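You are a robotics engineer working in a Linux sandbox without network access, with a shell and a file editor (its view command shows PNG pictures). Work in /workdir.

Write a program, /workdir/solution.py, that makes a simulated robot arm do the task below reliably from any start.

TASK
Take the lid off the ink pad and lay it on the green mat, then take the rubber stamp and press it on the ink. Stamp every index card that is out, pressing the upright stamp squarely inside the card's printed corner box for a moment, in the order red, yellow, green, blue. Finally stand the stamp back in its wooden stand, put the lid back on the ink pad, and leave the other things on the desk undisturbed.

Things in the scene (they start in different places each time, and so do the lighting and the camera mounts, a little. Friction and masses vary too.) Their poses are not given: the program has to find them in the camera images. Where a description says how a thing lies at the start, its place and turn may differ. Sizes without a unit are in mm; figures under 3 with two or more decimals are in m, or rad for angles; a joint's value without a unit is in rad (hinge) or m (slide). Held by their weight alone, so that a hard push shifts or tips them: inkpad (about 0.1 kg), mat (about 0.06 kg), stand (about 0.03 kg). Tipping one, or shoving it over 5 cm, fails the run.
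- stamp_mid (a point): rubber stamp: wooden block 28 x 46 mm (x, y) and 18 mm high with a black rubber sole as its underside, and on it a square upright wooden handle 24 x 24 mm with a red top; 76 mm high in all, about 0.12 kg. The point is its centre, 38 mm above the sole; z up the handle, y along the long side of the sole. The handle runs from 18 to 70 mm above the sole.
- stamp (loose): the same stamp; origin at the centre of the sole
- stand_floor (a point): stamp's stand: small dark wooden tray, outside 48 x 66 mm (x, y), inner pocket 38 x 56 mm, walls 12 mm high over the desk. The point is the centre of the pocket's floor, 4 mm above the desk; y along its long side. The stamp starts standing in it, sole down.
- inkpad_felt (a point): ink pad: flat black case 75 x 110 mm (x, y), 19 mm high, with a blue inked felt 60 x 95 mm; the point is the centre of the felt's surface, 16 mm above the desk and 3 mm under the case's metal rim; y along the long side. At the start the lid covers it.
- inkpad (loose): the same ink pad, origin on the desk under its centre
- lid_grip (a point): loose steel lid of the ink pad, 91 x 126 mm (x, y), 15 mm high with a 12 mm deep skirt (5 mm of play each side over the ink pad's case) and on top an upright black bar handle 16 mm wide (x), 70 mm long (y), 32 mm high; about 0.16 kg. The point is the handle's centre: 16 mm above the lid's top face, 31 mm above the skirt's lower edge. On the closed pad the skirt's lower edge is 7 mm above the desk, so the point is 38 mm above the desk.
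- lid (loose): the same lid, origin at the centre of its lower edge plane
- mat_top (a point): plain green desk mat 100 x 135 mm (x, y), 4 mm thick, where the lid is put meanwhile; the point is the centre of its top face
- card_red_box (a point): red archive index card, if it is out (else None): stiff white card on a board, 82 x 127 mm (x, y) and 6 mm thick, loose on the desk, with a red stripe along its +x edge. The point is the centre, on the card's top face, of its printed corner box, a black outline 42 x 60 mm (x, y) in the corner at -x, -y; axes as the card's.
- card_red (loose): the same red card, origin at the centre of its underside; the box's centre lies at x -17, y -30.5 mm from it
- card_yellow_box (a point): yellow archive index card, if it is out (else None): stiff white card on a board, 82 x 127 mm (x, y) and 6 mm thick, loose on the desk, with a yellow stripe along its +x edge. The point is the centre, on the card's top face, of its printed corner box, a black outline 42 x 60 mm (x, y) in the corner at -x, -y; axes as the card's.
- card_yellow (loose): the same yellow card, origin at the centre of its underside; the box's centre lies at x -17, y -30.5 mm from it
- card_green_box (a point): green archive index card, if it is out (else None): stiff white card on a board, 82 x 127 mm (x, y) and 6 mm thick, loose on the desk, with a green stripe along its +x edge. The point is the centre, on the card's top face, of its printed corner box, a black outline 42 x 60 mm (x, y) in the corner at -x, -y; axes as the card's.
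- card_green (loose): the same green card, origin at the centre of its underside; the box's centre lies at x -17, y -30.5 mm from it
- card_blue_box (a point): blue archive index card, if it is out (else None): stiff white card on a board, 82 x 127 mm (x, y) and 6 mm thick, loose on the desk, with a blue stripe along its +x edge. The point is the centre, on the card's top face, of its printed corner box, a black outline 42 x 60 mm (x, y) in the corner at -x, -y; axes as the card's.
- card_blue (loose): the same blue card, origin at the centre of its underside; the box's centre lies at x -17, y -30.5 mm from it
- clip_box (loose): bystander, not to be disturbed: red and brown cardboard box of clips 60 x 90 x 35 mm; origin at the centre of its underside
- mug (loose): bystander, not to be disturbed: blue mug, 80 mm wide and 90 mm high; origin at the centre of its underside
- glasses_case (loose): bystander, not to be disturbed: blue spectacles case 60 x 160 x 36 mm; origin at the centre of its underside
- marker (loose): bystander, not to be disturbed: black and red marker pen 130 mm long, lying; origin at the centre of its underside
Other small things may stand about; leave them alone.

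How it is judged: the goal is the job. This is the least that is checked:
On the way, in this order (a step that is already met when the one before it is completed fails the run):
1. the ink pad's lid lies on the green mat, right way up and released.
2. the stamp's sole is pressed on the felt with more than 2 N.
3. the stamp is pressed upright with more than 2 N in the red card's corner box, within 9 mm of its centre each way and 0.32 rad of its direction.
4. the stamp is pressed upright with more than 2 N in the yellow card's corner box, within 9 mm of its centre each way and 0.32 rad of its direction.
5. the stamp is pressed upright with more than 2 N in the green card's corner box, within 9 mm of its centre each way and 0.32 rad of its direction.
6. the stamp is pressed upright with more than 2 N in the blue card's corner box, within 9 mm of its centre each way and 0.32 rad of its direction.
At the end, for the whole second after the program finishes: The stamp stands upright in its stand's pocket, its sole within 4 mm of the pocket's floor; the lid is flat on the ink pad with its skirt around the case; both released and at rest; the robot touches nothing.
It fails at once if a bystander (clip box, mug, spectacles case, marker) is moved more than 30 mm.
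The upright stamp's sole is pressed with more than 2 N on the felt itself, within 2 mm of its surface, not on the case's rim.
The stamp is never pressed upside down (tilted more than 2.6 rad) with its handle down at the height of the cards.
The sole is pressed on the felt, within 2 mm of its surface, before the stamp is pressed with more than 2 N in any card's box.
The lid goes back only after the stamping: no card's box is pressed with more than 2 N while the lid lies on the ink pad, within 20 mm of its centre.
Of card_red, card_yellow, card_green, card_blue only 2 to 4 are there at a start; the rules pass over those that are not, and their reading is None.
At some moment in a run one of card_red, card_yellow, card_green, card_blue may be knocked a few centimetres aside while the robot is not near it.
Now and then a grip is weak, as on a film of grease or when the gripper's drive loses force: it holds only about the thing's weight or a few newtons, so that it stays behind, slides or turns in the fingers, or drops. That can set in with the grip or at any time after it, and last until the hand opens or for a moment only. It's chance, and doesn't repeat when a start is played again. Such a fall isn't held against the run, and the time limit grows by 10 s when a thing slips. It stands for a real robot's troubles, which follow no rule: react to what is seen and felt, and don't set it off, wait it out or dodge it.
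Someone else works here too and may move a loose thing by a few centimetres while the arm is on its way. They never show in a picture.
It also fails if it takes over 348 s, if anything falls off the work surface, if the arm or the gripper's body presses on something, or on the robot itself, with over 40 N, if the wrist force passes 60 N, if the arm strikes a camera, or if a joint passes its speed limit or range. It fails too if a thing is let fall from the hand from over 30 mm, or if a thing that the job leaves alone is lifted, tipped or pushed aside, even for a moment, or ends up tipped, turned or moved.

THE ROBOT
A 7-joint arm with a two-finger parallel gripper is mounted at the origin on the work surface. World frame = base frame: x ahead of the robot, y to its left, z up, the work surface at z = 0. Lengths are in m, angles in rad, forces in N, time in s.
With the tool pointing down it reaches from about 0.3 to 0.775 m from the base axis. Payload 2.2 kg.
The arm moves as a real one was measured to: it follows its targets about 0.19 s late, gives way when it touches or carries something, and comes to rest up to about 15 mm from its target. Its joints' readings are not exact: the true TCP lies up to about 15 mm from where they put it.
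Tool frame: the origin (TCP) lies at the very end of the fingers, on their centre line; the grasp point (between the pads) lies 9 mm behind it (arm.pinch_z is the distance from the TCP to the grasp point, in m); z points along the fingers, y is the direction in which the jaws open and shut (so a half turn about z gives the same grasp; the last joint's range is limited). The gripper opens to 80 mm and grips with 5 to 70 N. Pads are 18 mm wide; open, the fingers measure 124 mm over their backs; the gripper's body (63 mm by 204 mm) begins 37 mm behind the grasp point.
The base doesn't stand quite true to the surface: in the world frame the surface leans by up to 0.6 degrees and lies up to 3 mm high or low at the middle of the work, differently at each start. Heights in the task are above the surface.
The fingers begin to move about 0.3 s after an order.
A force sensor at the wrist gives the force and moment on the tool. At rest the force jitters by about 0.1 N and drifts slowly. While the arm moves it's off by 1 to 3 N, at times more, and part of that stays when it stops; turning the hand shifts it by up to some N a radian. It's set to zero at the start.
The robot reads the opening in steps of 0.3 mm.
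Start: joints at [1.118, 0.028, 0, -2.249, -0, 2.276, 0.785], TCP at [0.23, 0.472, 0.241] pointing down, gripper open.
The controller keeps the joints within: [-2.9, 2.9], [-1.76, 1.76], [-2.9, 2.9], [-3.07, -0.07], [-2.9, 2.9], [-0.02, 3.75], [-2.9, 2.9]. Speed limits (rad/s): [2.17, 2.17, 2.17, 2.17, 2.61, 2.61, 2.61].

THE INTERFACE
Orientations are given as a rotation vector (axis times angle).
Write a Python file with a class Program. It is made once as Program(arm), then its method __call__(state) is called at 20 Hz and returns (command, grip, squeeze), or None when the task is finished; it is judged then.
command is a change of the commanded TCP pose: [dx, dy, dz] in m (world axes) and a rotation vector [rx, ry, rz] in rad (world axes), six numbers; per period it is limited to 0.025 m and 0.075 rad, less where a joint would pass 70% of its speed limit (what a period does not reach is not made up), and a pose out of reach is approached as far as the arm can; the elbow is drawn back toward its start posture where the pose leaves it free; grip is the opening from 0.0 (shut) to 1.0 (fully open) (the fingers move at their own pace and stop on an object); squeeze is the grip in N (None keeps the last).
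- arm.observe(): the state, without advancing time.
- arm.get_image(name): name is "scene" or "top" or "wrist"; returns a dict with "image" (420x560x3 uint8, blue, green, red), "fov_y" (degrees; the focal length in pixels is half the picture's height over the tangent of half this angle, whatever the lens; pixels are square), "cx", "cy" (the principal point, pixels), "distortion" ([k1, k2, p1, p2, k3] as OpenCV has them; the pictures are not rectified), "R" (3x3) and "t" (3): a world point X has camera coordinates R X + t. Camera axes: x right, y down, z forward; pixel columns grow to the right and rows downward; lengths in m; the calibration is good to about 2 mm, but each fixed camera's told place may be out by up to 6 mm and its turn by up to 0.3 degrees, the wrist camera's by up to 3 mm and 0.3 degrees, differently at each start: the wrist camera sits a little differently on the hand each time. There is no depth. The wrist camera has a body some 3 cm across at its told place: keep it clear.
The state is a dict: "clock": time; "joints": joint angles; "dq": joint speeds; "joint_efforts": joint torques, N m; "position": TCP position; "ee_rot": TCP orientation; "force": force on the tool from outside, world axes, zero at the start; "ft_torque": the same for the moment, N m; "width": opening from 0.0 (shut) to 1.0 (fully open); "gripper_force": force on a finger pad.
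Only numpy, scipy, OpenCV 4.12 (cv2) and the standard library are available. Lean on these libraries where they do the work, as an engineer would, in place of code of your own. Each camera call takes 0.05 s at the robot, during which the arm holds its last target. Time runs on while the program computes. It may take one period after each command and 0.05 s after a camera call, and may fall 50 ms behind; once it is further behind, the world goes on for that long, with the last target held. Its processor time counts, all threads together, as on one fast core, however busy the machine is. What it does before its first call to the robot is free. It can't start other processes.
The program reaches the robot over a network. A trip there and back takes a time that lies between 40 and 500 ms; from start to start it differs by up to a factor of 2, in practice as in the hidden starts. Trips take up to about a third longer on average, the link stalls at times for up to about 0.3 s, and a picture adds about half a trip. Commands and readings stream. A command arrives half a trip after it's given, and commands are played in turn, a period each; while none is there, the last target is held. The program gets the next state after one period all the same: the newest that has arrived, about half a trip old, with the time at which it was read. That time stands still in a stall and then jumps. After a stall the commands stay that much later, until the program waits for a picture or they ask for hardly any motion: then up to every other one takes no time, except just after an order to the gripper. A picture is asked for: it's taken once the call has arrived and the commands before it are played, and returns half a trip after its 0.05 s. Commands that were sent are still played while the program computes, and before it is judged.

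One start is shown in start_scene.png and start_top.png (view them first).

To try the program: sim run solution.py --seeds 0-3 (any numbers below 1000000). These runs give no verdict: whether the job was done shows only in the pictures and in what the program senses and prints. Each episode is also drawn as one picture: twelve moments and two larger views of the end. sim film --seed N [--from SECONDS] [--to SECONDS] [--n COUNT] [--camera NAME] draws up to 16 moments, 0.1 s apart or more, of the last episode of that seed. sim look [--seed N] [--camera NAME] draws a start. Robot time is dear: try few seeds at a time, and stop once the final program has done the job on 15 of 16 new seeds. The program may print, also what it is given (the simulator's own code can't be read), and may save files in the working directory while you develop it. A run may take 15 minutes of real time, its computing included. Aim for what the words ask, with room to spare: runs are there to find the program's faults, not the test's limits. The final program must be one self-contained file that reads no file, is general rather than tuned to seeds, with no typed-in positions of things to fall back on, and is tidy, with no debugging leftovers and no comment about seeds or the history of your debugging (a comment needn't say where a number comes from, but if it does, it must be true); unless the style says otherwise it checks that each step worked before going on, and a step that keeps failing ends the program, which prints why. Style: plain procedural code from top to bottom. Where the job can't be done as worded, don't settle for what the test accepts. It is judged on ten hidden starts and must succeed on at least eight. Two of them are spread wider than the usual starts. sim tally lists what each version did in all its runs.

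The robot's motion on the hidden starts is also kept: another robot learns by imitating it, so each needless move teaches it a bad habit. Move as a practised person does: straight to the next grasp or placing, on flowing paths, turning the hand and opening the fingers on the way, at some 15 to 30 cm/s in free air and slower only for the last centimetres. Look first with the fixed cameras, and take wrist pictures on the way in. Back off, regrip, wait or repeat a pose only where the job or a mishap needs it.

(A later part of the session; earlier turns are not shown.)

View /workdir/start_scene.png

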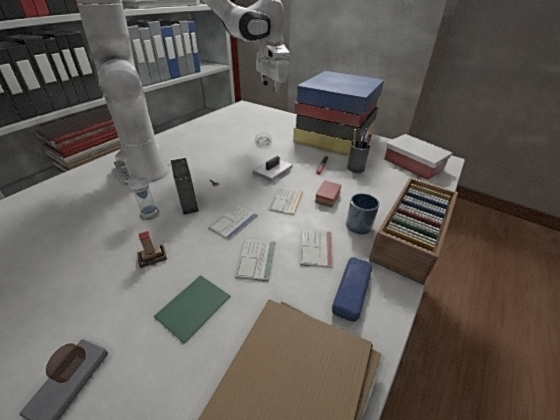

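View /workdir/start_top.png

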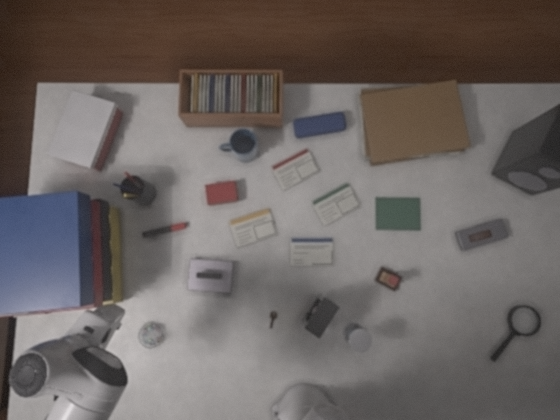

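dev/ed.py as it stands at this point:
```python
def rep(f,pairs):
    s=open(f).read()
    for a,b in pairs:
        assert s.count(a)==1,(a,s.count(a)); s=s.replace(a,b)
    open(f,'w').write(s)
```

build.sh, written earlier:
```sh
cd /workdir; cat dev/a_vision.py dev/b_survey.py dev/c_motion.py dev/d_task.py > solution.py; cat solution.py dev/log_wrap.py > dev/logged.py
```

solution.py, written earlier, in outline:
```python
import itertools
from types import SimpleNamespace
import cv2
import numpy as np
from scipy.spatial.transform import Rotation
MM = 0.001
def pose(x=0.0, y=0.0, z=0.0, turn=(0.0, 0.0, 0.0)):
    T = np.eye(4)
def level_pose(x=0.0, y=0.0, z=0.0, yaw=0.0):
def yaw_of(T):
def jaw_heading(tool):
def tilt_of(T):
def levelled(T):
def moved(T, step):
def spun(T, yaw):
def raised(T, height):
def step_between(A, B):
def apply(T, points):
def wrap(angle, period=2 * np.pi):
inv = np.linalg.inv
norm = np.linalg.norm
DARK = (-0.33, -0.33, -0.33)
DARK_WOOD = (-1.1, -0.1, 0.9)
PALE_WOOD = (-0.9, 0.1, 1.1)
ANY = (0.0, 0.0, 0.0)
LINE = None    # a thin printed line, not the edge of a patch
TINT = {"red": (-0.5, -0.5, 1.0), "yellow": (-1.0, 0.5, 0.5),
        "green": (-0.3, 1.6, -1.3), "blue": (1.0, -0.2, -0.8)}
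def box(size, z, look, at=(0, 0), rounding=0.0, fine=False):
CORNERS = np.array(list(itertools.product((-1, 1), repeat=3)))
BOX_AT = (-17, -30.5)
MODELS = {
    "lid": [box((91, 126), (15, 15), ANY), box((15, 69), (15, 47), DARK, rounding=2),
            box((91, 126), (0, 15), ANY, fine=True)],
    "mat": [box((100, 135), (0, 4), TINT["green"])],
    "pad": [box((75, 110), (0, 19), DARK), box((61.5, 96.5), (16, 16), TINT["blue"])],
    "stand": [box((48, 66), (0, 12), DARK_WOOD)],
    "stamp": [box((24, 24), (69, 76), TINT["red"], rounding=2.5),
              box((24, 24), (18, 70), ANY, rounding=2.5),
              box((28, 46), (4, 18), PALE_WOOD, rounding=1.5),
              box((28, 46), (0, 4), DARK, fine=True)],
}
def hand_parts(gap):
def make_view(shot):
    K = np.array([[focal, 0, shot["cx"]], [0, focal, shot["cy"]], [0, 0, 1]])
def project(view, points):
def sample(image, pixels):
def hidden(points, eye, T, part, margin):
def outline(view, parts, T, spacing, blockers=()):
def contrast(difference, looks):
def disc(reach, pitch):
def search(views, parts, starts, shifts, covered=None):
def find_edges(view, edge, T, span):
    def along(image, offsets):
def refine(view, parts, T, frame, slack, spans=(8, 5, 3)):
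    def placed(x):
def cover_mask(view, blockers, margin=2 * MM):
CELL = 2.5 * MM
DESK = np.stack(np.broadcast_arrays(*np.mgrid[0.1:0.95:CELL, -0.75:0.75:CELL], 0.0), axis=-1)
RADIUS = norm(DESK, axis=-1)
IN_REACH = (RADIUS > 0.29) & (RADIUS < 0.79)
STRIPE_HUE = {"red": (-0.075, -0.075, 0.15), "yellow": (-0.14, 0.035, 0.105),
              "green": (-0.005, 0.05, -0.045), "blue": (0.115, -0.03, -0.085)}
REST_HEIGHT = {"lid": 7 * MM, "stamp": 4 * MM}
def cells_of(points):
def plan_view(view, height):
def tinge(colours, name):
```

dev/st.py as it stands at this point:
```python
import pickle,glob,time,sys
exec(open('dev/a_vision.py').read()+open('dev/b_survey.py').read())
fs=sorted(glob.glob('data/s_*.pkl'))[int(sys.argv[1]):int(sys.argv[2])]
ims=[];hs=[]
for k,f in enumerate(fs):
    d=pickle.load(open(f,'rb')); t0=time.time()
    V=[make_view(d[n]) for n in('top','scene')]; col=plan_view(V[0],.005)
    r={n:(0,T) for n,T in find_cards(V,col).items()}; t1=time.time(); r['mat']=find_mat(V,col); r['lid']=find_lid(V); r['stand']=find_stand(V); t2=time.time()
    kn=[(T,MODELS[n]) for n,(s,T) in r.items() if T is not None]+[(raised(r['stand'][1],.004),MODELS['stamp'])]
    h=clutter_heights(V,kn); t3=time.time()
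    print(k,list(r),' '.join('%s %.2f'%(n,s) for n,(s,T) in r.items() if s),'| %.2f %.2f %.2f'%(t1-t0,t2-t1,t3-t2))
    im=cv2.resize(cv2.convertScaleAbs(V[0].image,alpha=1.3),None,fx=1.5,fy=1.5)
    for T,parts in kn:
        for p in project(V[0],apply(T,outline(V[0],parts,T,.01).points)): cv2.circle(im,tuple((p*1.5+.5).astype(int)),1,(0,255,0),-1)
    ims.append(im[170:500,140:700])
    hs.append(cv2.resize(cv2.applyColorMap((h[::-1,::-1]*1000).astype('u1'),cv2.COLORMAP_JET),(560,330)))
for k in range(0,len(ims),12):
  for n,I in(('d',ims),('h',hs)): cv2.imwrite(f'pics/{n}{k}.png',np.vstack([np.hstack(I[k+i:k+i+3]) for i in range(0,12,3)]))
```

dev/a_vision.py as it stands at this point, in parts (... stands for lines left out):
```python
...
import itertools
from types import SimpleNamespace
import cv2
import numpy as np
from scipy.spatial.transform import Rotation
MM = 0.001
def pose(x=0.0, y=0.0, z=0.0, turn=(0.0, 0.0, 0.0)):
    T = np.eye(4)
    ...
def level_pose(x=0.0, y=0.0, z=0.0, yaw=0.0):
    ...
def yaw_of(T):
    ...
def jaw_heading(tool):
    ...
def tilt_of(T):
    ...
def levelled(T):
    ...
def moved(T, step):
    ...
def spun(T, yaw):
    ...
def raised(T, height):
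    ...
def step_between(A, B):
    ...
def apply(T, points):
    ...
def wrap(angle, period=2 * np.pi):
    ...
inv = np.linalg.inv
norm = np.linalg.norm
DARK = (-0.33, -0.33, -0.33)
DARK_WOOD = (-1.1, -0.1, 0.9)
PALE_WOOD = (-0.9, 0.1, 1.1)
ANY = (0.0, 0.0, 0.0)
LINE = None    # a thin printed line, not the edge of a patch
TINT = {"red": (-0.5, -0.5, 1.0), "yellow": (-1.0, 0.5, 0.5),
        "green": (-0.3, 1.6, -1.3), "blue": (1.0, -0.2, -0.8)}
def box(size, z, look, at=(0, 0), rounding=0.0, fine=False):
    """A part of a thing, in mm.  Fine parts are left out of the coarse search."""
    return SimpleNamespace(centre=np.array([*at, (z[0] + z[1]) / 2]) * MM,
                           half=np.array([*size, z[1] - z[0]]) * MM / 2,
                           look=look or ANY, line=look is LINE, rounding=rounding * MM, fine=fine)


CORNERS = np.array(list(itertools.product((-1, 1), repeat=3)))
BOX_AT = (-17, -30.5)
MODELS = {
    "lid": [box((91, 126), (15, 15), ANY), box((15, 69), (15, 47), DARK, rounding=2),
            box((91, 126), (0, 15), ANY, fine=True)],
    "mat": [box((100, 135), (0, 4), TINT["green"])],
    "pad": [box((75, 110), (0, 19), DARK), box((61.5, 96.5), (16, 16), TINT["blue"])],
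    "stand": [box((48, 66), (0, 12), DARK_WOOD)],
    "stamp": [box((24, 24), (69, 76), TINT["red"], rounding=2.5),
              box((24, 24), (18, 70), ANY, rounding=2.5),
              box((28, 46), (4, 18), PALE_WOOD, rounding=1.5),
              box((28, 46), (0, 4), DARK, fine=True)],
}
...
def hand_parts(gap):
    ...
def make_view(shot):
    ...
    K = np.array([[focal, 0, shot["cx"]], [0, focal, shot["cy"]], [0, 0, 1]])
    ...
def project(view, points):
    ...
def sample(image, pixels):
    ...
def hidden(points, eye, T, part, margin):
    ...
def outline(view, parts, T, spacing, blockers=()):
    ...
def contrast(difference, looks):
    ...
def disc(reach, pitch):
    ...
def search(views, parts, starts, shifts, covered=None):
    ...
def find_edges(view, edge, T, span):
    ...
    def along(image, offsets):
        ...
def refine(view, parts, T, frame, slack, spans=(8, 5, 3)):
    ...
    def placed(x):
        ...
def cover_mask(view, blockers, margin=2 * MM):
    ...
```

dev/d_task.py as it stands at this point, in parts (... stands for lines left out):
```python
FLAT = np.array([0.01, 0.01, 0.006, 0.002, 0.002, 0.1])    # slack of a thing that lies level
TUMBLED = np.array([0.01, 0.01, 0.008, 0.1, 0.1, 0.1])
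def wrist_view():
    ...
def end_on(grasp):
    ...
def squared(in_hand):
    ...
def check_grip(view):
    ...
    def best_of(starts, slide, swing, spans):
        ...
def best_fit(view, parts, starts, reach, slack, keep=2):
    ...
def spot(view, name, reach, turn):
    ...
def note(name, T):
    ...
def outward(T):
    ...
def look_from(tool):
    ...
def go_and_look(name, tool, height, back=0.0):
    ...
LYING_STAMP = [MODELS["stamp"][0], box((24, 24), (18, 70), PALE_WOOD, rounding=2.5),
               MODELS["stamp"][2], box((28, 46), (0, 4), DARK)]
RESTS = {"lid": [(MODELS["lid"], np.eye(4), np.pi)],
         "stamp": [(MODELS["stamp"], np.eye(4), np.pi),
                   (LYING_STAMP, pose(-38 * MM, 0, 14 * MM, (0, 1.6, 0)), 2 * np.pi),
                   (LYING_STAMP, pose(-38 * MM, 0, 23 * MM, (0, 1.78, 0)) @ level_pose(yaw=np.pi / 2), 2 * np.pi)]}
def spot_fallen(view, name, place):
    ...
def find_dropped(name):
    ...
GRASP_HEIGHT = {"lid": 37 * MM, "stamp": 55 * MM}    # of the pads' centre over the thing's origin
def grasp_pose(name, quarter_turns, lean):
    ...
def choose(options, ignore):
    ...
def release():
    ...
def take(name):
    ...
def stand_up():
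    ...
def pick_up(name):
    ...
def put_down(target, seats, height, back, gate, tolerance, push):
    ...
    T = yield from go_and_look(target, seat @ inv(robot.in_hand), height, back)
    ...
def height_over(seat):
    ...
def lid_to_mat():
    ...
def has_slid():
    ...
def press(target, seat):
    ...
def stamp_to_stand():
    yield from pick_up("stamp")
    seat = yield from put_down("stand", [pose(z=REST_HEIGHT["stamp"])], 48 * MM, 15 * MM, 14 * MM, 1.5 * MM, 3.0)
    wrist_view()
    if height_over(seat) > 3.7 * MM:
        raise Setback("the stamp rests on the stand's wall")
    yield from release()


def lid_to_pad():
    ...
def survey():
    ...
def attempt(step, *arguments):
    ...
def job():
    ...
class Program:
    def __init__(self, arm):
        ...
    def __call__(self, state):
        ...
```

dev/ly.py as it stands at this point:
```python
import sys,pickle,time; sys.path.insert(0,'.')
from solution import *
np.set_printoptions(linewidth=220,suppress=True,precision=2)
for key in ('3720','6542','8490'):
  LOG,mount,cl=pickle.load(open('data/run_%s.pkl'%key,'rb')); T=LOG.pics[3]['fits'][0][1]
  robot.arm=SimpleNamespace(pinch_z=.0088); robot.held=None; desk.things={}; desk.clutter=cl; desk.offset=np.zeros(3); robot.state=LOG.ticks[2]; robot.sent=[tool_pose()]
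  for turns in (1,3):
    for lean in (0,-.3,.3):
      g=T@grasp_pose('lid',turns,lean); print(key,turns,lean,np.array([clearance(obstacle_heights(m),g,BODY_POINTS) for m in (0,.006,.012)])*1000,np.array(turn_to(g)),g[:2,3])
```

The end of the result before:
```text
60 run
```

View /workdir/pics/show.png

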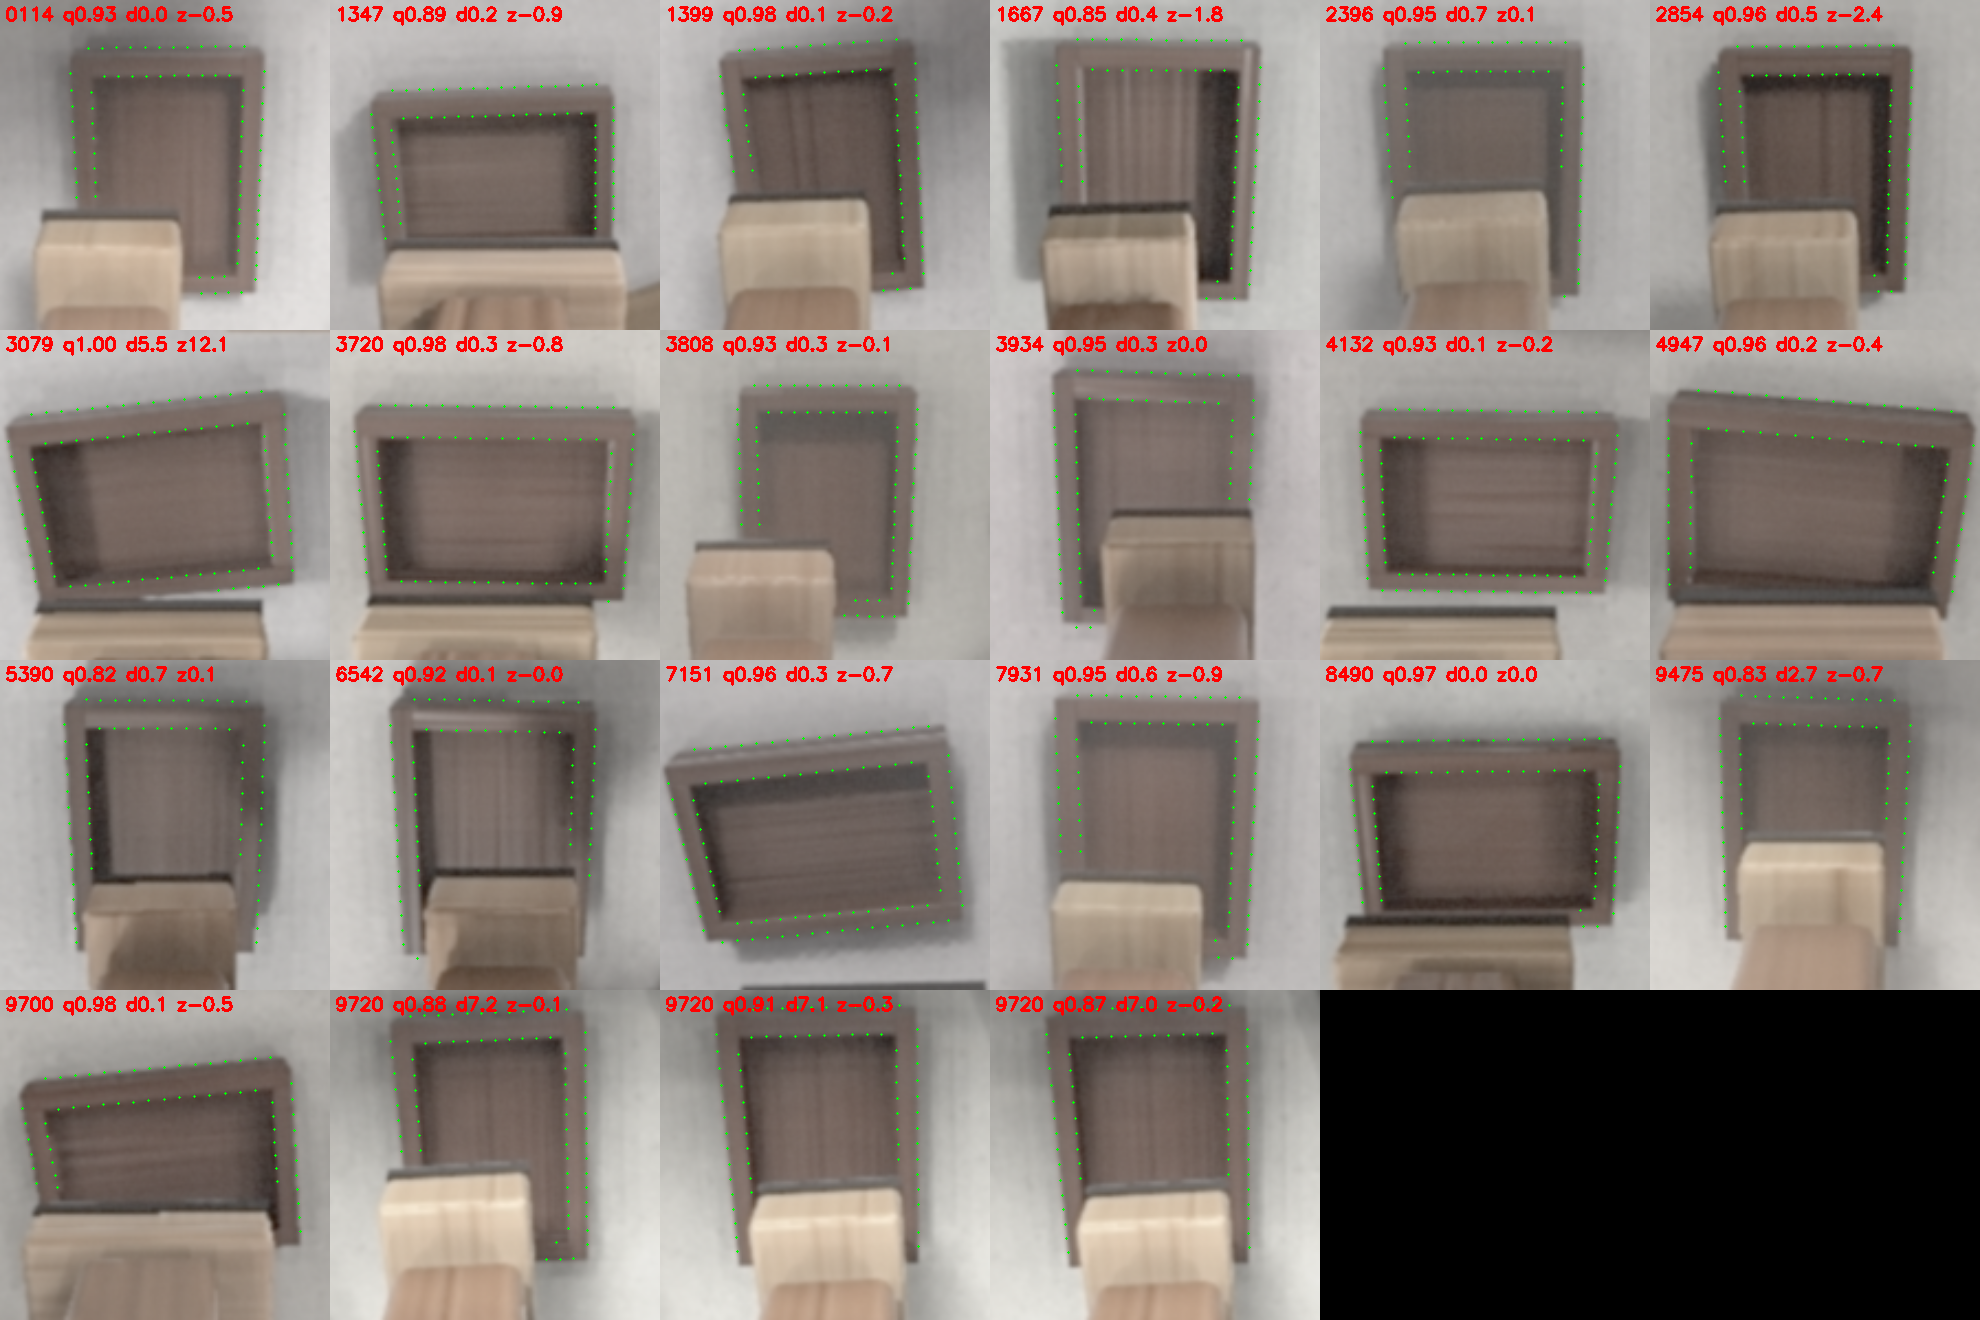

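```bash
cd /workdir && python3 - <<'E'
import sys,re,pickle,glob; sys.path.insert(0,'dev'); sys.path.insert(0,'.')
from ed import rep
rep('dev/a_vision.py',[('[box((48, 66), (0, 12), DARK_WOOD)]','[box((48, 66), (0, 12), DARK_WOOD), box((38, 56), (12, 12), DARK)]')])
rep('dev/d_task.py',[("> 3.7 * MM","> 4 * MM"),("48 * MM, 15 * MM, 14 * MM","48 * MM, 20 * MM, 14 * MM")])
for i,k in enumerate('8477 9475 9720 1399 7931 5390'.split()*2):
    LOG,mount,cl=pickle.load(open('data/run_%s.pkl'%k,'rb'))
    pickle.dump({p['name']:p['shot'] for p in LOG.pics[:3]},open('data/s_9%02d.pkl'%i,'wb'))
E
sh dev/build.sh; python3 dev/st.py 60 132 | awk '{printf "%s\n",$0}' | cut -d'|' -f1; cat > dev/lidc.py <<'E'
import sys,pickle,glob; sys.path.insert(0,'.')
from solution import *
for k,f in enumerate(sorted(glob.glob('data/s_*.pkl'))[:126]):
    d=pickle.load(open(f,'rb')); views=[make_view(d[n]) for n in('top','scene')]
    bars = narrow(-plan_view(views[0], 45 * MM).mean(2), 40 * MM)
    G=[raised(T, REST_HEIGHT["lid"]) for level in (0.2, 0.35, 0.55) for T in blobs(bars > level, (55, 95), (8, 40))]
    R=sorted((best_match(views,MODELS['lid'],[g],[-0.16, -0.08, 0.0, 0.08, 0.16]) for g in G),key=lambda r:-r[0]); U=[]
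    for s,T in R:
        if all(norm((T-u)[:2,3])>.03 for _,u in U): U.append((s,T))
    if len(U)>1 and U[0][0]-U[1][0]<.2 or U[0][0]<.5:
        print(k,' | '.join('%.2f plate %.2f %.2f h %.2f %.2f at %.2f %.2f'%(s,*[search([v],[p],[T],disc(r,.002))[0][0] for p in MODELS['lid'][:2] for v,r in zip(views,(.002,.012))],*T[:2,3]) for s,T in U[:3]))
E
python3 dev/lidc.py
```

```text
0 ['yellow', 'blue', 'red', 'mat', 'lid', 'stand'] mat 0.44 lid 0.73 stand 0.78 
1 ['red', 'blue', 'green', 'mat', 'lid', 'stand'] mat 0.50 lid 0.60 stand 0.77 
2 ['green', 'yellow', 'mat', 'lid', 'stand'] mat 0.42 lid 0.60 stand 0.74 
3 ['green', 'blue', 'red', 'yellow', 'mat', 'lid', 'stand'] mat 0.50 lid 0.63 stand 0.76 
4 ['red', 'green', 'yellow', 'mat', 'lid', 'stand'] mat 0.49 lid 0.80 stand 0.78 
5 ['green', 'blue', 'mat', 'lid', 'stand'] mat 0.54 lid 0.59 stand 0.73 
6 ['yellow', 'blue', 'red', 'green', 'mat', 'lid', 'stand'] mat 0.32 lid 0.72 stand 0.72 
7 ['yellow', 'blue', 'mat', 'lid', 'stand'] mat 0.37 lid 0.59 stand 0.77 
8 ['green', 'blue', 'yellow', 'mat', 'lid', 'stand'] mat 0.49 lid 0.55 stand 0.78 
9 ['blue', 'red', 'mat', 'lid', 'stand'] mat 0.50 lid 0.58 stand 0.73 
10 ['yellow', 'red', 'mat', 'lid', 'stand'] mat 0.54 lid 0.59 stand 0.79 
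11 ['red', 'yellow', 'blue', 'mat', 'lid', 'stand'] mat 0.46 lid 0.56 stand 0.68 
12 ['yellow', 'blue', 'red', 'green', 'mat', 'lid', 'stand'] mat 0.42 lid 0.53 stand 0.72 
13 ['red', 'yellow', 'blue', 'mat', 'lid', 'stand'] mat 0.40 lid 0.62 stand 0.71 
14 ['yellow', 'blue', 'red', 'mat', 'lid', 'stand'] mat 0.43 lid 0.52 stand 0.72 
15 ['blue', 'red', 'mat', 'lid', 'stand'] mat 0.54 lid 0.63 stand 0.80 
16 ['yellow', 'red', 'mat', 'lid', 'stand'] mat 0.48 lid 0.58 stand 0.80 
17 ['blue', 'red', 'yellow', 'green', 'mat', 'lid', 'stand'] mat 0.54 lid 0.62 stand 0.64 
18 ['red', 'blue', 'green', 'mat', 'lid', 'stand'] mat 0.40 lid 0.62 stand 0.62 
19 ['red', 'green', 'blue', 'yellow', 'mat', 'lid', 'stand'] mat 0.40 lid 0.68 stand 0.69 
20 ['green', 'yellow', 'mat', 'lid', 'stand'] mat 0.39 lid 0.53 stand 0.71 
21 ['yellow', 'green', 'mat', 'lid', 'stand'] mat 0.52 lid 0.63 stand 0.76 
22 ['green', 'yellow', 'blue', 'mat', 'lid', 'stand'] mat 0.47 lid 0.62 stand 0.71 
23 ['blue', 'red', 'mat', 'lid', 'stand'] mat 0.37 lid 0.60 stand 0.72 
24 ['blue', 'yellow', 'mat', 'lid', 'stand'] mat 0.39 lid 0.54 stand 0.71 
25 ['red', 'blue', 'yellow', 'mat', 'lid', 'stand'] mat 0.49 lid 0.59 stand 0.73 
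26 ['red', 'green', 'yellow', 'mat', 'lid', 'stand'] mat 0.36 lid 0.60 stand 0.69 
27 ['yellow', 'blue', 'green', 'mat', 'lid', 'stand'] mat 0.44 lid 0.63 stand 0.75 
28 ['red', 'green', 'yellow', 'blue', 'mat', 'lid', 'stand'] mat 0.34 lid 0.63 stand 0.78 
29 ['red', 'green', 'blue', 'mat', 'lid', 'stand'] mat 0.49 lid 0.53 stand 0.78 
30 ['green', 'red', 'mat', 'lid', 'stand'] mat 0.42 lid 0.38 stand 0.74 
31 ['red', 'yellow', 'mat', 'lid', 'stand'] mat 0.33 lid 0.52 stand 0.67 
32 ['green', 'yellow', 'red', 'mat', 'lid', 'stand'] mat 0.50 lid 0.62 stand 0.77 
33 ['red', 'yellow', 'blue', 'green', 'mat', 'lid', 'stand'] mat 0.46 lid 0.71 stand 0.75 
34 ['yellow', 'green', 'blue', 'mat', 'lid', 'stand'] mat 0.44 lid 0.62 stand 0.75 
35 ['blue', 'red', 'mat', 'lid', 'stand'] mat 0.34 lid 0.52 stand 0.71 
36 ['red', 'green', 'mat', 'lid', 'stand'] mat 0.48 lid 0.62 stand 0.73 
37 ['green', 'yellow', 'red', 'blue', 'mat', 'lid', 'stand'] mat 0.40 lid 0.67 stand 0.70 
38 ['green', 'yellow', 'red', 'mat', 'lid', 'stand'] mat 0.42 lid 0.63 stand 0.74 
39 ['yellow', 'blue', 'green', 'red', 'mat', 'lid', 'stand'] mat 0.47 lid 0.60 stand 0.79 
40 ['yellow', 'green', 'mat', 'lid', 'stand'] mat 0.44 lid 0.53 stand 0.78 
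41 ['green', 'red', 'blue', 'mat', 'lid', 'stand'] mat 0.43 lid 0.60 stand 0.75 
42 ['yellow', 'red', 'blue', 'green', 'mat', 'lid', 'stand'] mat 0.42 lid 0.67 stand 0.79 
43 ['red', 'yellow', 'mat', 'lid', 'stand'] mat 0.48 lid 0.59 stand 0.76 
44 ['green', 'blue', 'red', 'mat', 'lid', 'stand'] mat 0.42 lid 0.70 stand 0.72 
45 ['yellow', 'blue', 'red', 'mat', 'lid', 'stand'] mat 0.43 lid 0.54 stand 0.71 
46 ['yellow', 'blue', 'red', 'mat', 'lid', 'stand'] mat 0.54 lid 0.65 stand 0.78 
47 ['blue', 'yellow', 'green', 'red', 'mat', 'lid', 'stand'] mat 0.38 lid 0.49 stand 0.70 
48 ['blue', 'green', 'red', 'yellow', 'mat', 'lid', 'stand'] mat 0.49 lid 0.62 stand 0.74 
49 ['green', 'yellow', 'mat', 'lid', 'stand'] mat 0.52 lid 0.71 stand 0.78 
50 ['blue', 'red', 'green', 'yellow', 'mat', 'lid', 'stand'] mat 0.38 lid 0.74 stand 0.74 
51 ['red', 'yellow', 'blue', 'mat', 'lid', 'stand'] mat 0.36 lid 0.63 stand 0.77 
52 ['yellow', 'green', 'mat', 'lid', 'stand'] mat 0.44 lid 0.59 stand 0.73 
53 ['red', 'blue', 'mat', 'lid', 'stand'] mat 0.33 lid 0.58 stand 0.61 
54 ['red', 'green', 'mat', 'lid', 'stand'] mat 0.43 lid 0.63 stand 0.69 
55 ['green', 'red', 'blue', 'yellow', 'mat', 'lid', 'stand'] mat 0.41 lid 0.64 stand 0.78 
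56 ['red', 'green', 'mat', 'lid', 'stand'] mat 0.47 lid 0.76 stand 0.78 
57 ['yellow', 'green', 'red', 'blue', 'mat', 'lid', 'stand'] mat 0.47 lid 0.67 stand 0.78 
58 ['yellow', 'red', 'blue', 'mat', 'lid', 'stand'] mat 0.49 lid 0.68 stand 0.75 
59 ['yellow', 'red', 'green', 'blue', 'mat', 'lid', 'stand'] mat 0.55 lid 0.65 stand 0.65 
60 ['blue', 'green', 'red', 'yellow', 'mat', 'lid', 'stand'] mat 0.46 lid 0.51 stand 0.70 
61 ['blue', 'yellow', 'green', 'mat', 'lid', 'stand'] mat 0.38 lid 0.58 stand 0.61 
62 ['red', 'blue', 'mat', 'lid', 'stand'] mat 0.49 lid 0.62 stand 0.64 
63 ['red', 'yellow', 'green', 'blue', 'mat', 'lid', 'stand'] mat 0.46 lid 0.65 stand 0.66 
64 ['blue', 'yellow', 'green', 'mat', 'lid', 'stand'] mat 0.49 lid 0.68 stand 0.81 
65 ['red', 'yellow', 'blue', 'green', 'mat', 'lid', 'stand'] mat 0.38 lid 0.65 stand 0.75 
66 ['blue', 'green', 'red', 'yellow', 'mat', 'lid', 'stand'] mat 0.46 lid 0.51 stand 0.70 
67 ['blue', 'yellow', 'green', 'mat', 'lid', 'stand'] mat 0.38 lid 0.58 stand 0.61 
68 ['red', 'blue', 'mat', 'lid', 'stand'] mat 0.49 lid 0.62 stand 0.64 
69 ['red', 'yellow', 'green', 'blue', 'mat', 'lid', 'stand'] mat 0.46 lid 0.65 stand 0.66 
70 ['blue', 'yellow', 'green', 'mat', 'lid', 'stand'] mat 0.49 lid 0.68 stand 0.81 
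71 ['red', 'yellow', 'blue', 'green', 'mat', 'lid', 'stand'] mat 0.38 lid 0.65 stand 0.75 
1 0.59 plate 0.40 0.90 h 0.74 0.62 at 0.37 0.35 | 0.45 plate 0.33 0.40 h 0.53 0.57 at 0.49 -0.50 | 0.39 plate 0.15 0.46 h 0.58 0.47 at 0.53 0.35
2 0.65 plate 0.44 0.69 h 0.81 0.98 at 0.63 0.33 | 0.46 plate 0.22 0.28 h 0.82 0.54 at 0.53 0.41 | 0.44 plate 0.34 0.61 h 0.49 0.72 at 0.50 -0.50
4 0.64 plate 0.44 0.69 h 0.79 0.98 at 0.50 -0.25 | 0.54 plate 0.25 0.60 h 0.89 0.47 at 0.54 0.44 | 0.44 plate 0.20 0.44 h 0.85 0.50 at 0.48 0.20
5 0.61 plate 0.35 0.66 h 0.81 0.94 at 0.57 0.23 | 0.42 plate 0.11 0.28 h 0.86 0.50 at 0.52 0.44 | 0.27 plate 0.25 0.00 h 0.54 0.00 at 0.24 -0.64
6 0.59 plate 0.35 0.67 h 0.82 0.81 at 0.40 -0.32 | 0.40 plate 0.32 0.40 h 0.66 0.17 at 0.62 0.49 | 0.36 plate 0.13 0.29 h 0.85 0.37 at 0.46 0.30
7 0.53 plate 0.24 0.57 h 0.69 0.96 at 0.53 -0.33 | 0.34 plate 0.36 0.39 h 0.42 0.20 at 0.72 0.13 | 0.25 plate 0.07 0.16 h 0.45 0.52 at 0.22 0.42
9 0.68 plate 0.54 0.74 h 0.84 0.84 at 0.44 0.18 | 0.49 plate 0.22 0.44 h 0.89 0.52 at 0.49 0.44 | 0.46 plate 0.35 0.54 h 0.50 0.82 at 0.50 -0.50
10 0.58 plate 0.35 0.82 h 0.64 0.94 at 0.63 0.21 | 0.40 plate 0.26 0.48 h 0.47 0.68 at 0.49 -0.50 | 0.37 plate 0.11 0.28 h 0.70 0.47 at 0.57 0.43
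11 0.62 plate 0.34 0.61 h 0.84 0.97 at 0.40 -0.33 | 0.48 plate 0.22 0.47 h 0.83 0.35 at 0.52 0.44 | 0.44 plate 0.38 0.61 h 0.47 0.62 at 0.49 -0.51
12 0.61 plate 0.35 0.62 h 0.74 0.95 at 0.61 -0.27 | 0.41 plate 0.34 0.52 h 0.39 0.65 at 0.50 -0.50 | 0.34 plate 0.34 0.47 h 0.48 -0.01 at 0.56 -0.30
13 0.59 plate 0.34 0.70 h 0.84 0.97 at 0.39 -0.22 | 0.43 plate 0.32 0.55 h 0.53 0.59 at 0.49 -0.50 | 0.35 plate 0.25 0.40 h 0.61 0.14 at 0.76 0.11
16 0.65 plate 0.42 0.58 h 0.83 0.97 at 0.52 -0.30 | 0.49 plate 0.37 0.67 h 0.76 0.13 at 0.77 0.16 | 0.44 plate 0.35 0.50 h 0.53 0.53 at 0.49 -0.51
18 0.60 plate 0.52 0.75 h 0.70 0.70 at 0.35 0.26 | 0.43 plate 0.20 0.23 h 0.76 0.35 at 0.51 0.41 | 0.42 plate 0.32 0.47 h 0.46 0.61 at 0.49 -0.50
20 0.51 plate 0.25 0.52 h 0.61 0.95 at 0.53 -0.32 | 0.38 plate 0.12 0.44 h 0.89 -0.07 at 0.53 0.43 | 0.30 plate 0.32 0.12 h 0.53 0.02 at 0.14 0.59
23 0.58 plate 0.31 0.56 h 0.77 0.83 at 0.51 -0.31 | 0.43 plate 0.14 0.32 h 0.78 0.56 at 0.53 0.45 | 0.40 plate 0.25 0.56 h 0.50 0.55 at 0.49 -0.51
24 0.59 plate 0.45 0.57 h 0.59 0.92 at 0.41 -0.24 | 0.44 plate 0.20 0.58 h 0.86 -0.01 at 0.50 0.44 | 0.40 plate 0.34 0.49 h 0.38 0.56 at 0.49 -0.50
25 0.59 plate 0.30 0.53 h 0.85 0.96 at 0.51 -0.30 | 0.41 plate 0.18 0.37 h 0.82 0.27 at 0.56 0.35 | 0.32 plate 0.18 0.32 h 0.58 0.26 at 0.30 -0.06
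28 0.64 plate 0.38 0.58 h 0.83 0.95 at 0.57 -0.34 | 0.44 plate 0.36 0.61 h 0.49 0.64 at 0.49 -0.50 | 0.43 plate 0.20 0.47 h 0.77 0.21 at 0.50 0.47
30 0.60 plate 0.30 0.50 h 0.87 0.93 at 0.38 -0.36 | 0.47 plate 0.14 0.40 h 0.91 0.24 at 0.52 0.48 | 0.32 plate 0.16 0.27 h 0.66 0.25 at 0.29 -0.06
31 0.60 plate 0.34 0.57 h 0.85 0.86 at 0.52 -0.34 | 0.45 plate 0.21 0.39 h 0.85 0.33 at 0.54 0.47 | 0.27 plate 0.18 0.16 h 0.50 0.13 at 0.72 -0.26
33 0.58 plate 0.30 0.61 h 0.79 0.85 at 0.42 -0.32 | 0.42 plate 0.27 0.54 h 0.51 0.66 at 0.49 -0.50 | 0.30 plate 0.34 0.11 h 0.50 0.02 at 0.21 0.56
35 0.57 plate 0.44 0.66 h 0.52 0.94 at 0.62 -0.26 | 0.46 plate 0.23 0.45 h 0.70 0.49 at 0.52 0.48 | 0.33 plate 0.20 0.48 h 0.46 0.24 at 0.27 0.68
36 0.60 plate 0.37 0.79 h 0.74 0.85 at 0.36 0.27 | 0.43 plate 0.33 0.57 h 0.40 0.85 at 0.49 -0.51 | 0.40 plate 0.19 0.48 h 0.70 0.14 at 0.54 0.43
37 0.54 plate 0.38 0.70 h 0.63 0.78 at 0.33 0.28 | 0.44 plate 0.21 0.56 h 0.77 0.14 at 0.53 0.46 | 0.33 plate 0.39 0.34 h 0.39 -0.04 at 0.53 0.54
40 0.55 plate 0.32 0.42 h 0.73 0.92 at 0.59 -0.32 | 0.40 plate 0.10 0.52 h 0.81 -0.02 at 0.49 0.46 | 0.38 plate 0.26 0.60 h 0.41 0.55 at 0.49 -0.51
41 0.56 plate 0.31 0.67 h 0.64 0.93 at 0.56 -0.33 | 0.38 plate 0.31 0.45 h 0.62 -0.02 at 0.27 0.72 | 0.37 plate 0.26 0.51 h 0.48 0.48 at 0.60 0.47
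42 0.57 plate 0.54 0.62 h 0.64 0.67 at 0.54 0.21 | 0.44 plate 0.13 0.40 h 0.87 0.22 at 0.67 0.38 | 0.42 plate 0.32 0.56 h 0.49 0.55 at 0.49 -0.51
45 0.58 plate 0.35 0.84 h 0.71 0.90 at 0.53 0.29 | 0.48 plate 0.15 0.33 h 0.85 0.70 at 0.46 0.46 | 0.32 plate 0.43 0.36 h 0.22 0.38 at 0.37 0.52
49 0.61 plate 0.51 0.64 h 0.74 0.73 at 0.54 0.35 | 0.44 plate 0.15 0.46 h 0.87 0.25 at 0.65 0.35 | 0.39 plate 0.33 0.51 h 0.41 0.62 at 0.49 -0.50
52 0.59 plate 0.24 0.64 h 0.89 0.99 at 0.44 0.17 | 0.41 plate 0.12 0.37 h 0.85 0.19 at 0.54 0.44 | 0.40 plate 0.32 0.52 h 0.55 0.21 at 0.62 0.49
53 0.60 plate 0.43 0.55 h 0.79 0.89 at 0.40 0.25 | 0.41 plate 0.29 0.39 h 0.65 0.40 at 0.75 0.14 | 0.41 plate 0.31 0.56 h 0.50 0.57 at 0.49 -0.51
54 0.52 plate 0.24 0.66 h 0.69 0.97 at 0.34 0.25 | 0.43 plate 0.15 0.52 h 0.72 0.39 at 0.55 0.44 | 0.29 plate 0.24 0.07 h 0.60 0.05 at 0.13 0.60
56 0.61 plate 0.44 0.63 h 0.73 0.94 at 0.64 -0.20 | 0.48 plate 0.35 0.67 h 0.52 0.86 at 0.50 -0.51 | 0.39 plate 0.19 0.41 h 0.72 0.49 at 0.40 -0.19
57 0.63 plate 0.49 0.57 h 0.82 0.83 at 0.52 0.36 | 0.47 plate 0.52 0.71 h 0.44 0.41 at 0.47 0.38 | 0.43 plate 0.32 0.37 h 0.51 0.67 at 0.49 -0.50
59 0.58 plate 0.30 0.67 h 0.80 0.95 at 0.41 0.30 | 0.41 plate 0.15 0.33 h 0.82 0.21 at 0.55 0.40 | 0.39 plate 0.27 0.38 h 0.68 0.04 at 0.75 0.12
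65 0.59 plate 0.28 0.54 h 0.81 0.97 at 0.54 -0.34 | 0.47 plate 0.13 0.39 h 0.87 0.49 at 0.51 0.44 | 0.45 plate 0.31 0.67 h 0.83 0.40 at 0.75 0.20
67 0.59 plate 0.37 0.57 h 0.82 0.98 at 0.40 0.36 | 0.40 plate 0.10 0.42 h 0.88 0.05 at 0.51 0.47 | 0.40 plate 0.34 0.46 h 0.60 0.40 at 0.76 0.19
68 0.55 plate 0.32 0.66 h 0.66 0.94 at 0.32 0.34 | 0.42 plate 0.16 0.37 h 0.81 0.10 at 0.53 0.47 | 0.28 plate 0.18 0.33 h 0.48 0.23 at 0.43 -0.21
69 0.58 plate 0.43 0.47 h 0.77 0.88 at 0.39 0.37 | 0.43 plate 0.42 0.50 h 0.52 0.29 at 0.62 0.49 | 0.42 plate 0.42 0.67 h 0.42 0.55 at 0.49 -0.52
70 0.59 plate 0.32 0.59 h 0.88 0.97 at 0.56 -0.19 | 0.44 plate 0.30 0.55 h 0.78 0.55 at 0.51 0.28 | 0.43 plate 0.08 0.43 h 0.87 0.48 at 0.51 0.44
71 0.56 plate 0.41 0.57 h 0.76 0.69 at 0.44 0.28 | 0.39 plate 0.33 0.38 h 0.45 0.57 at 0.49 -0.50 | 0.39 plate 0.10 0.23 h 0.89 0.03 at 0.67 0.32
72 0.53 plate 0.41 0.57 h 0.52 0.95 at 0.53 -0.33 | 0.43 plate 0.34 0.54 h 0.48 0.53 at 0.49 -0.51 | 0.34 plate 0.37 0.28 h 0.40 0.21 at 0.53 0.54
76 0.58 plate 0.39 0.69 h 0.72 0.97 at 0.35 -0.22 | 0.47 plate 0.29 0.50 h 0.83 0.25 at 0.56 0.43 | 0.44 plate 0.20 0.47 h 0.82 0.56 at 0.45 0.32
77 0.62 plate 0.31 0.70 h 0.82 0.95 at 0.47 -0.29 | 0.47 plate 0.20 0.64 h 0.87 0.52 at 0.69 0.31 | 0.41 plate 0.26 0.61 h 0.48 0.83 at 0.49 -0.51
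78 0.62 plate 0.59 0.49 h 0.79 0.79 at 0.54 0.31 | 0.45 plate 0.50 0.56 h 0.52 0.21 at 0.49 0.31 | 0.44 plate 0.34 0.64 h 0.47 0.69 at 0.50 -0.50
80 0.53 plate 0.35 0.69 h 0.59 0.96 at 0.45 -0.20 | 0.37 plate 0.10 0.34 h 0.74 0.15 at 0.49 0.45 | 0.34 plate 0.23 0.35 h 0.52 0.33 at 0.78 0.05
83 0.60 plate 0.44 0.78 h 0.59 0.83 at 0.54 -0.28 | 0.42 plate 0.40 0.35 h 0.45 0.62 at 0.49 -0.51 | 0.29 plate 0.33 0.08 h 0.48 0.02 at 0.20 0.56
85 0.59 plate 0.36 0.66 h 0.72 0.99 at 0.56 -0.24 | 0.46 plate 0.25 0.65 h 0.73 0.36 at 0.59 0.39 | 0.43 plate 0.33 0.52 h 0.50 0.55 at 0.50 -0.51
87 0.63 plate 0.37 0.69 h 0.77 0.95 at 0.64 -0.31 | 0.48 plate 0.39 0.55 h 0.52 0.56 at 0.50 -0.51 | 0.39 plate 0.38 0.53 h 0.47 0.27 at 0.75 0.11
89 0.53 plate 0.38 0.54 h 0.70 0.78 at 0.60 -0.33 | 0.49 plate 0.21 0.57 h 0.82 0.45 at 0.53 0.44 | 0.40 plate 0.30 0.45 h 0.46 0.56 at 0.50 -0.50
90 0.38 plate 0.25 0.60 h 0.41 0.56 at 0.50 -0.51 | 0.36 plate 0.09 0.28 h 0.72 0.42 at 0.53 0.42 | 0.33 plate 0.18 0.61 h 0.64 0.20 at 0.40 0.32
91 0.52 plate 0.29 0.56 h 0.73 0.85 at 0.50 -0.23 | 0.42 plate 0.21 0.56 h 0.67 0.30 at 0.54 0.46 | 0.32 plate 0.21 0.26 h 0.50 0.34 at 0.28 0.63
92 0.62 plate 0.36 0.71 h 0.82 0.95 at 0.66 0.23 | 0.42 plate 0.31 0.53 h 0.46 0.69 at 0.49 -0.50 | 0.40 plate 0.15 0.42 h 0.87 -0.01 at 0.50 0.44
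94 0.62 plate 0.37 0.58 h 0.84 0.98 at 0.65 0.23 | 0.46 plate 0.42 0.45 h 0.61 0.29 at 0.76 0.19 | 0.45 plate 0.14 0.44 h 0.88 0.33 at 0.50 0.45
95 0.52 plate 0.32 0.53 h 0.70 0.91 at 0.55 -0.19 | 0.38 plate 0.22 0.28 h 0.72 0.37 at 0.43 0.35 | 0.30 plate 0.25 0.04 h 0.63 -0.03 at 0.14 0.61
96 0.62 plate 0.45 0.63 h 0.76 0.94 at 0.55 -0.21 | 0.43 plate 0.36 0.49 h 0.45 0.66 at 0.50 -0.51 | 0.43 plate 0.21 0.74 h 0.74 -0.03 at 0.50 0.37
97 0.67 plate 0.49 0.47 h 0.87 0.92 at 0.61 -0.31 | 0.49 plate 0.40 0.58 h 0.64 0.42 at 0.77 0.18 | 0.39 plate 0.30 0.40 h 0.43 0.55 at 0.49 -0.50
98 0.63 plate 0.39 0.92 h 0.79 0.76 at 0.55 0.26 | 0.49 plate 0.15 0.42 h 0.85 0.59 at 0.55 0.46 | 0.41 plate 0.27 0.37 h 0.46 0.73 at 0.49 -0.49
99 0.60 plate 0.37 0.72 h 0.75 0.95 at 0.63 -0.20 | 0.43 plate 0.32 0.63 h 0.42 0.77 at 0.50 -0.51 | 0.40 plate 0.28 0.44 h 0.66 0.35 at 0.75 0.17
100 0.53 plate 0.26 0.68 h 0.73 0.86 at 0.56 0.36 | 0.34 plate 0.25 0.50 h 0.51 0.18 at 0.60 0.45 | 0.33 plate 0.32 0.39 h 0.55 -0.10 at 0.33 0.57
101 0.60 plate 0.45 0.76 h 0.74 0.69 at 0.38 0.20 | 0.44 plate 0.35 0.46 h 0.49 0.63 at 0.50 -0.50 | 0.37 plate 0.25 0.29 h 0.58 0.30 at 0.27 0.68
102 0.67 plate 0.54 0.75 h 0.75 0.97 at 0.38 -0.32 | 0.48 plate 0.27 0.52 h 0.77 0.47 at 0.52 0.45 | 0.40 plate 0.28 0.49 h 0.46 0.61 at 0.50 -0.50
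103 0.59 plate 0.47 0.69 h 0.68 0.72 at 0.54 -0.19 | 0.42 plate 0.34 0.40 h 0.48 0.67 at 0.49 -0.50 | 0.34 plate 0.32 0.26 h 0.53 -0.03 at 0.13 0.62
105 0.54 plate 0.34 0.55 h 0.64 0.95 at 0.51 -0.32 | 0.40 plate 0.31 0.52 h 0.40 0.70 at 0.50 -0.51 | 0.36 plate 0.19 0.46 h 0.73 0.00 at 0.53 0.43
106 0.65 plate 0.47 0.64 h 0.77 0.97 at 0.58 0.19 | 0.49 plate 0.24 0.46 h 0.81 0.51 at 0.55 0.46 | 0.44 plate 0.30 0.51 h 0.54 0.68 at 0.50 -0.50
107 0.49 plate 0.34 0.39 h 0.78 0.63 at 0.51 -0.26 | 0.35 plate 0.22 0.49 h 0.42 0.38 at 0.28 0.68 | 0.33 plate 0.31 0.41 h 0.52 0.08 at 0.33 0.58
112 0.59 plate 0.30 0.79 h 0.83 0.87 at 0.61 0.30 | 0.40 plate 0.08 0.27 h 0.87 0.31 at 0.50 0.46 | 0.32 plate 0.18 0.23 h 0.67 0.24 at 0.29 -0.06
119 0.65 plate 0.46 0.66 h 0.83 0.97 at 0.49 -0.23 | 0.49 plate 0.18 0.34 h 0.90 0.51 at 0.49 0.46 | 0.41 plate 0.28 0.54 h 0.48 0.60 at 0.50 -0.51
120 0.51 plate 0.28 0.35 h 0.90 0.18 at 0.51 0.48 | 0.49 plate 0.23 0.56 h 0.82 0.36 at 0.43 0.33 | 0.40 plate 0.36 0.42 h 0.39 0.65 at 0.50 -0.49
122 0.62 plate 0.47 0.60 h 0.73 0.96 at 0.57 -0.30 | 0.47 plate 0.21 0.57 h 0.83 0.47 at 0.57 0.41 | 0.40 plate 0.32 0.46 h 0.58 0.29 at 0.62 0.49
125 0.65 plate 0.54 0.54 h 0.73 0.86 at 0.63 -0.27 | 0.49 plate 0.19 0.49 h 0.82 0.62 at 0.54 0.47 | 0.41 plate 0.27 0.30 h 0.72 0.24 at 0.53 -0.30
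```

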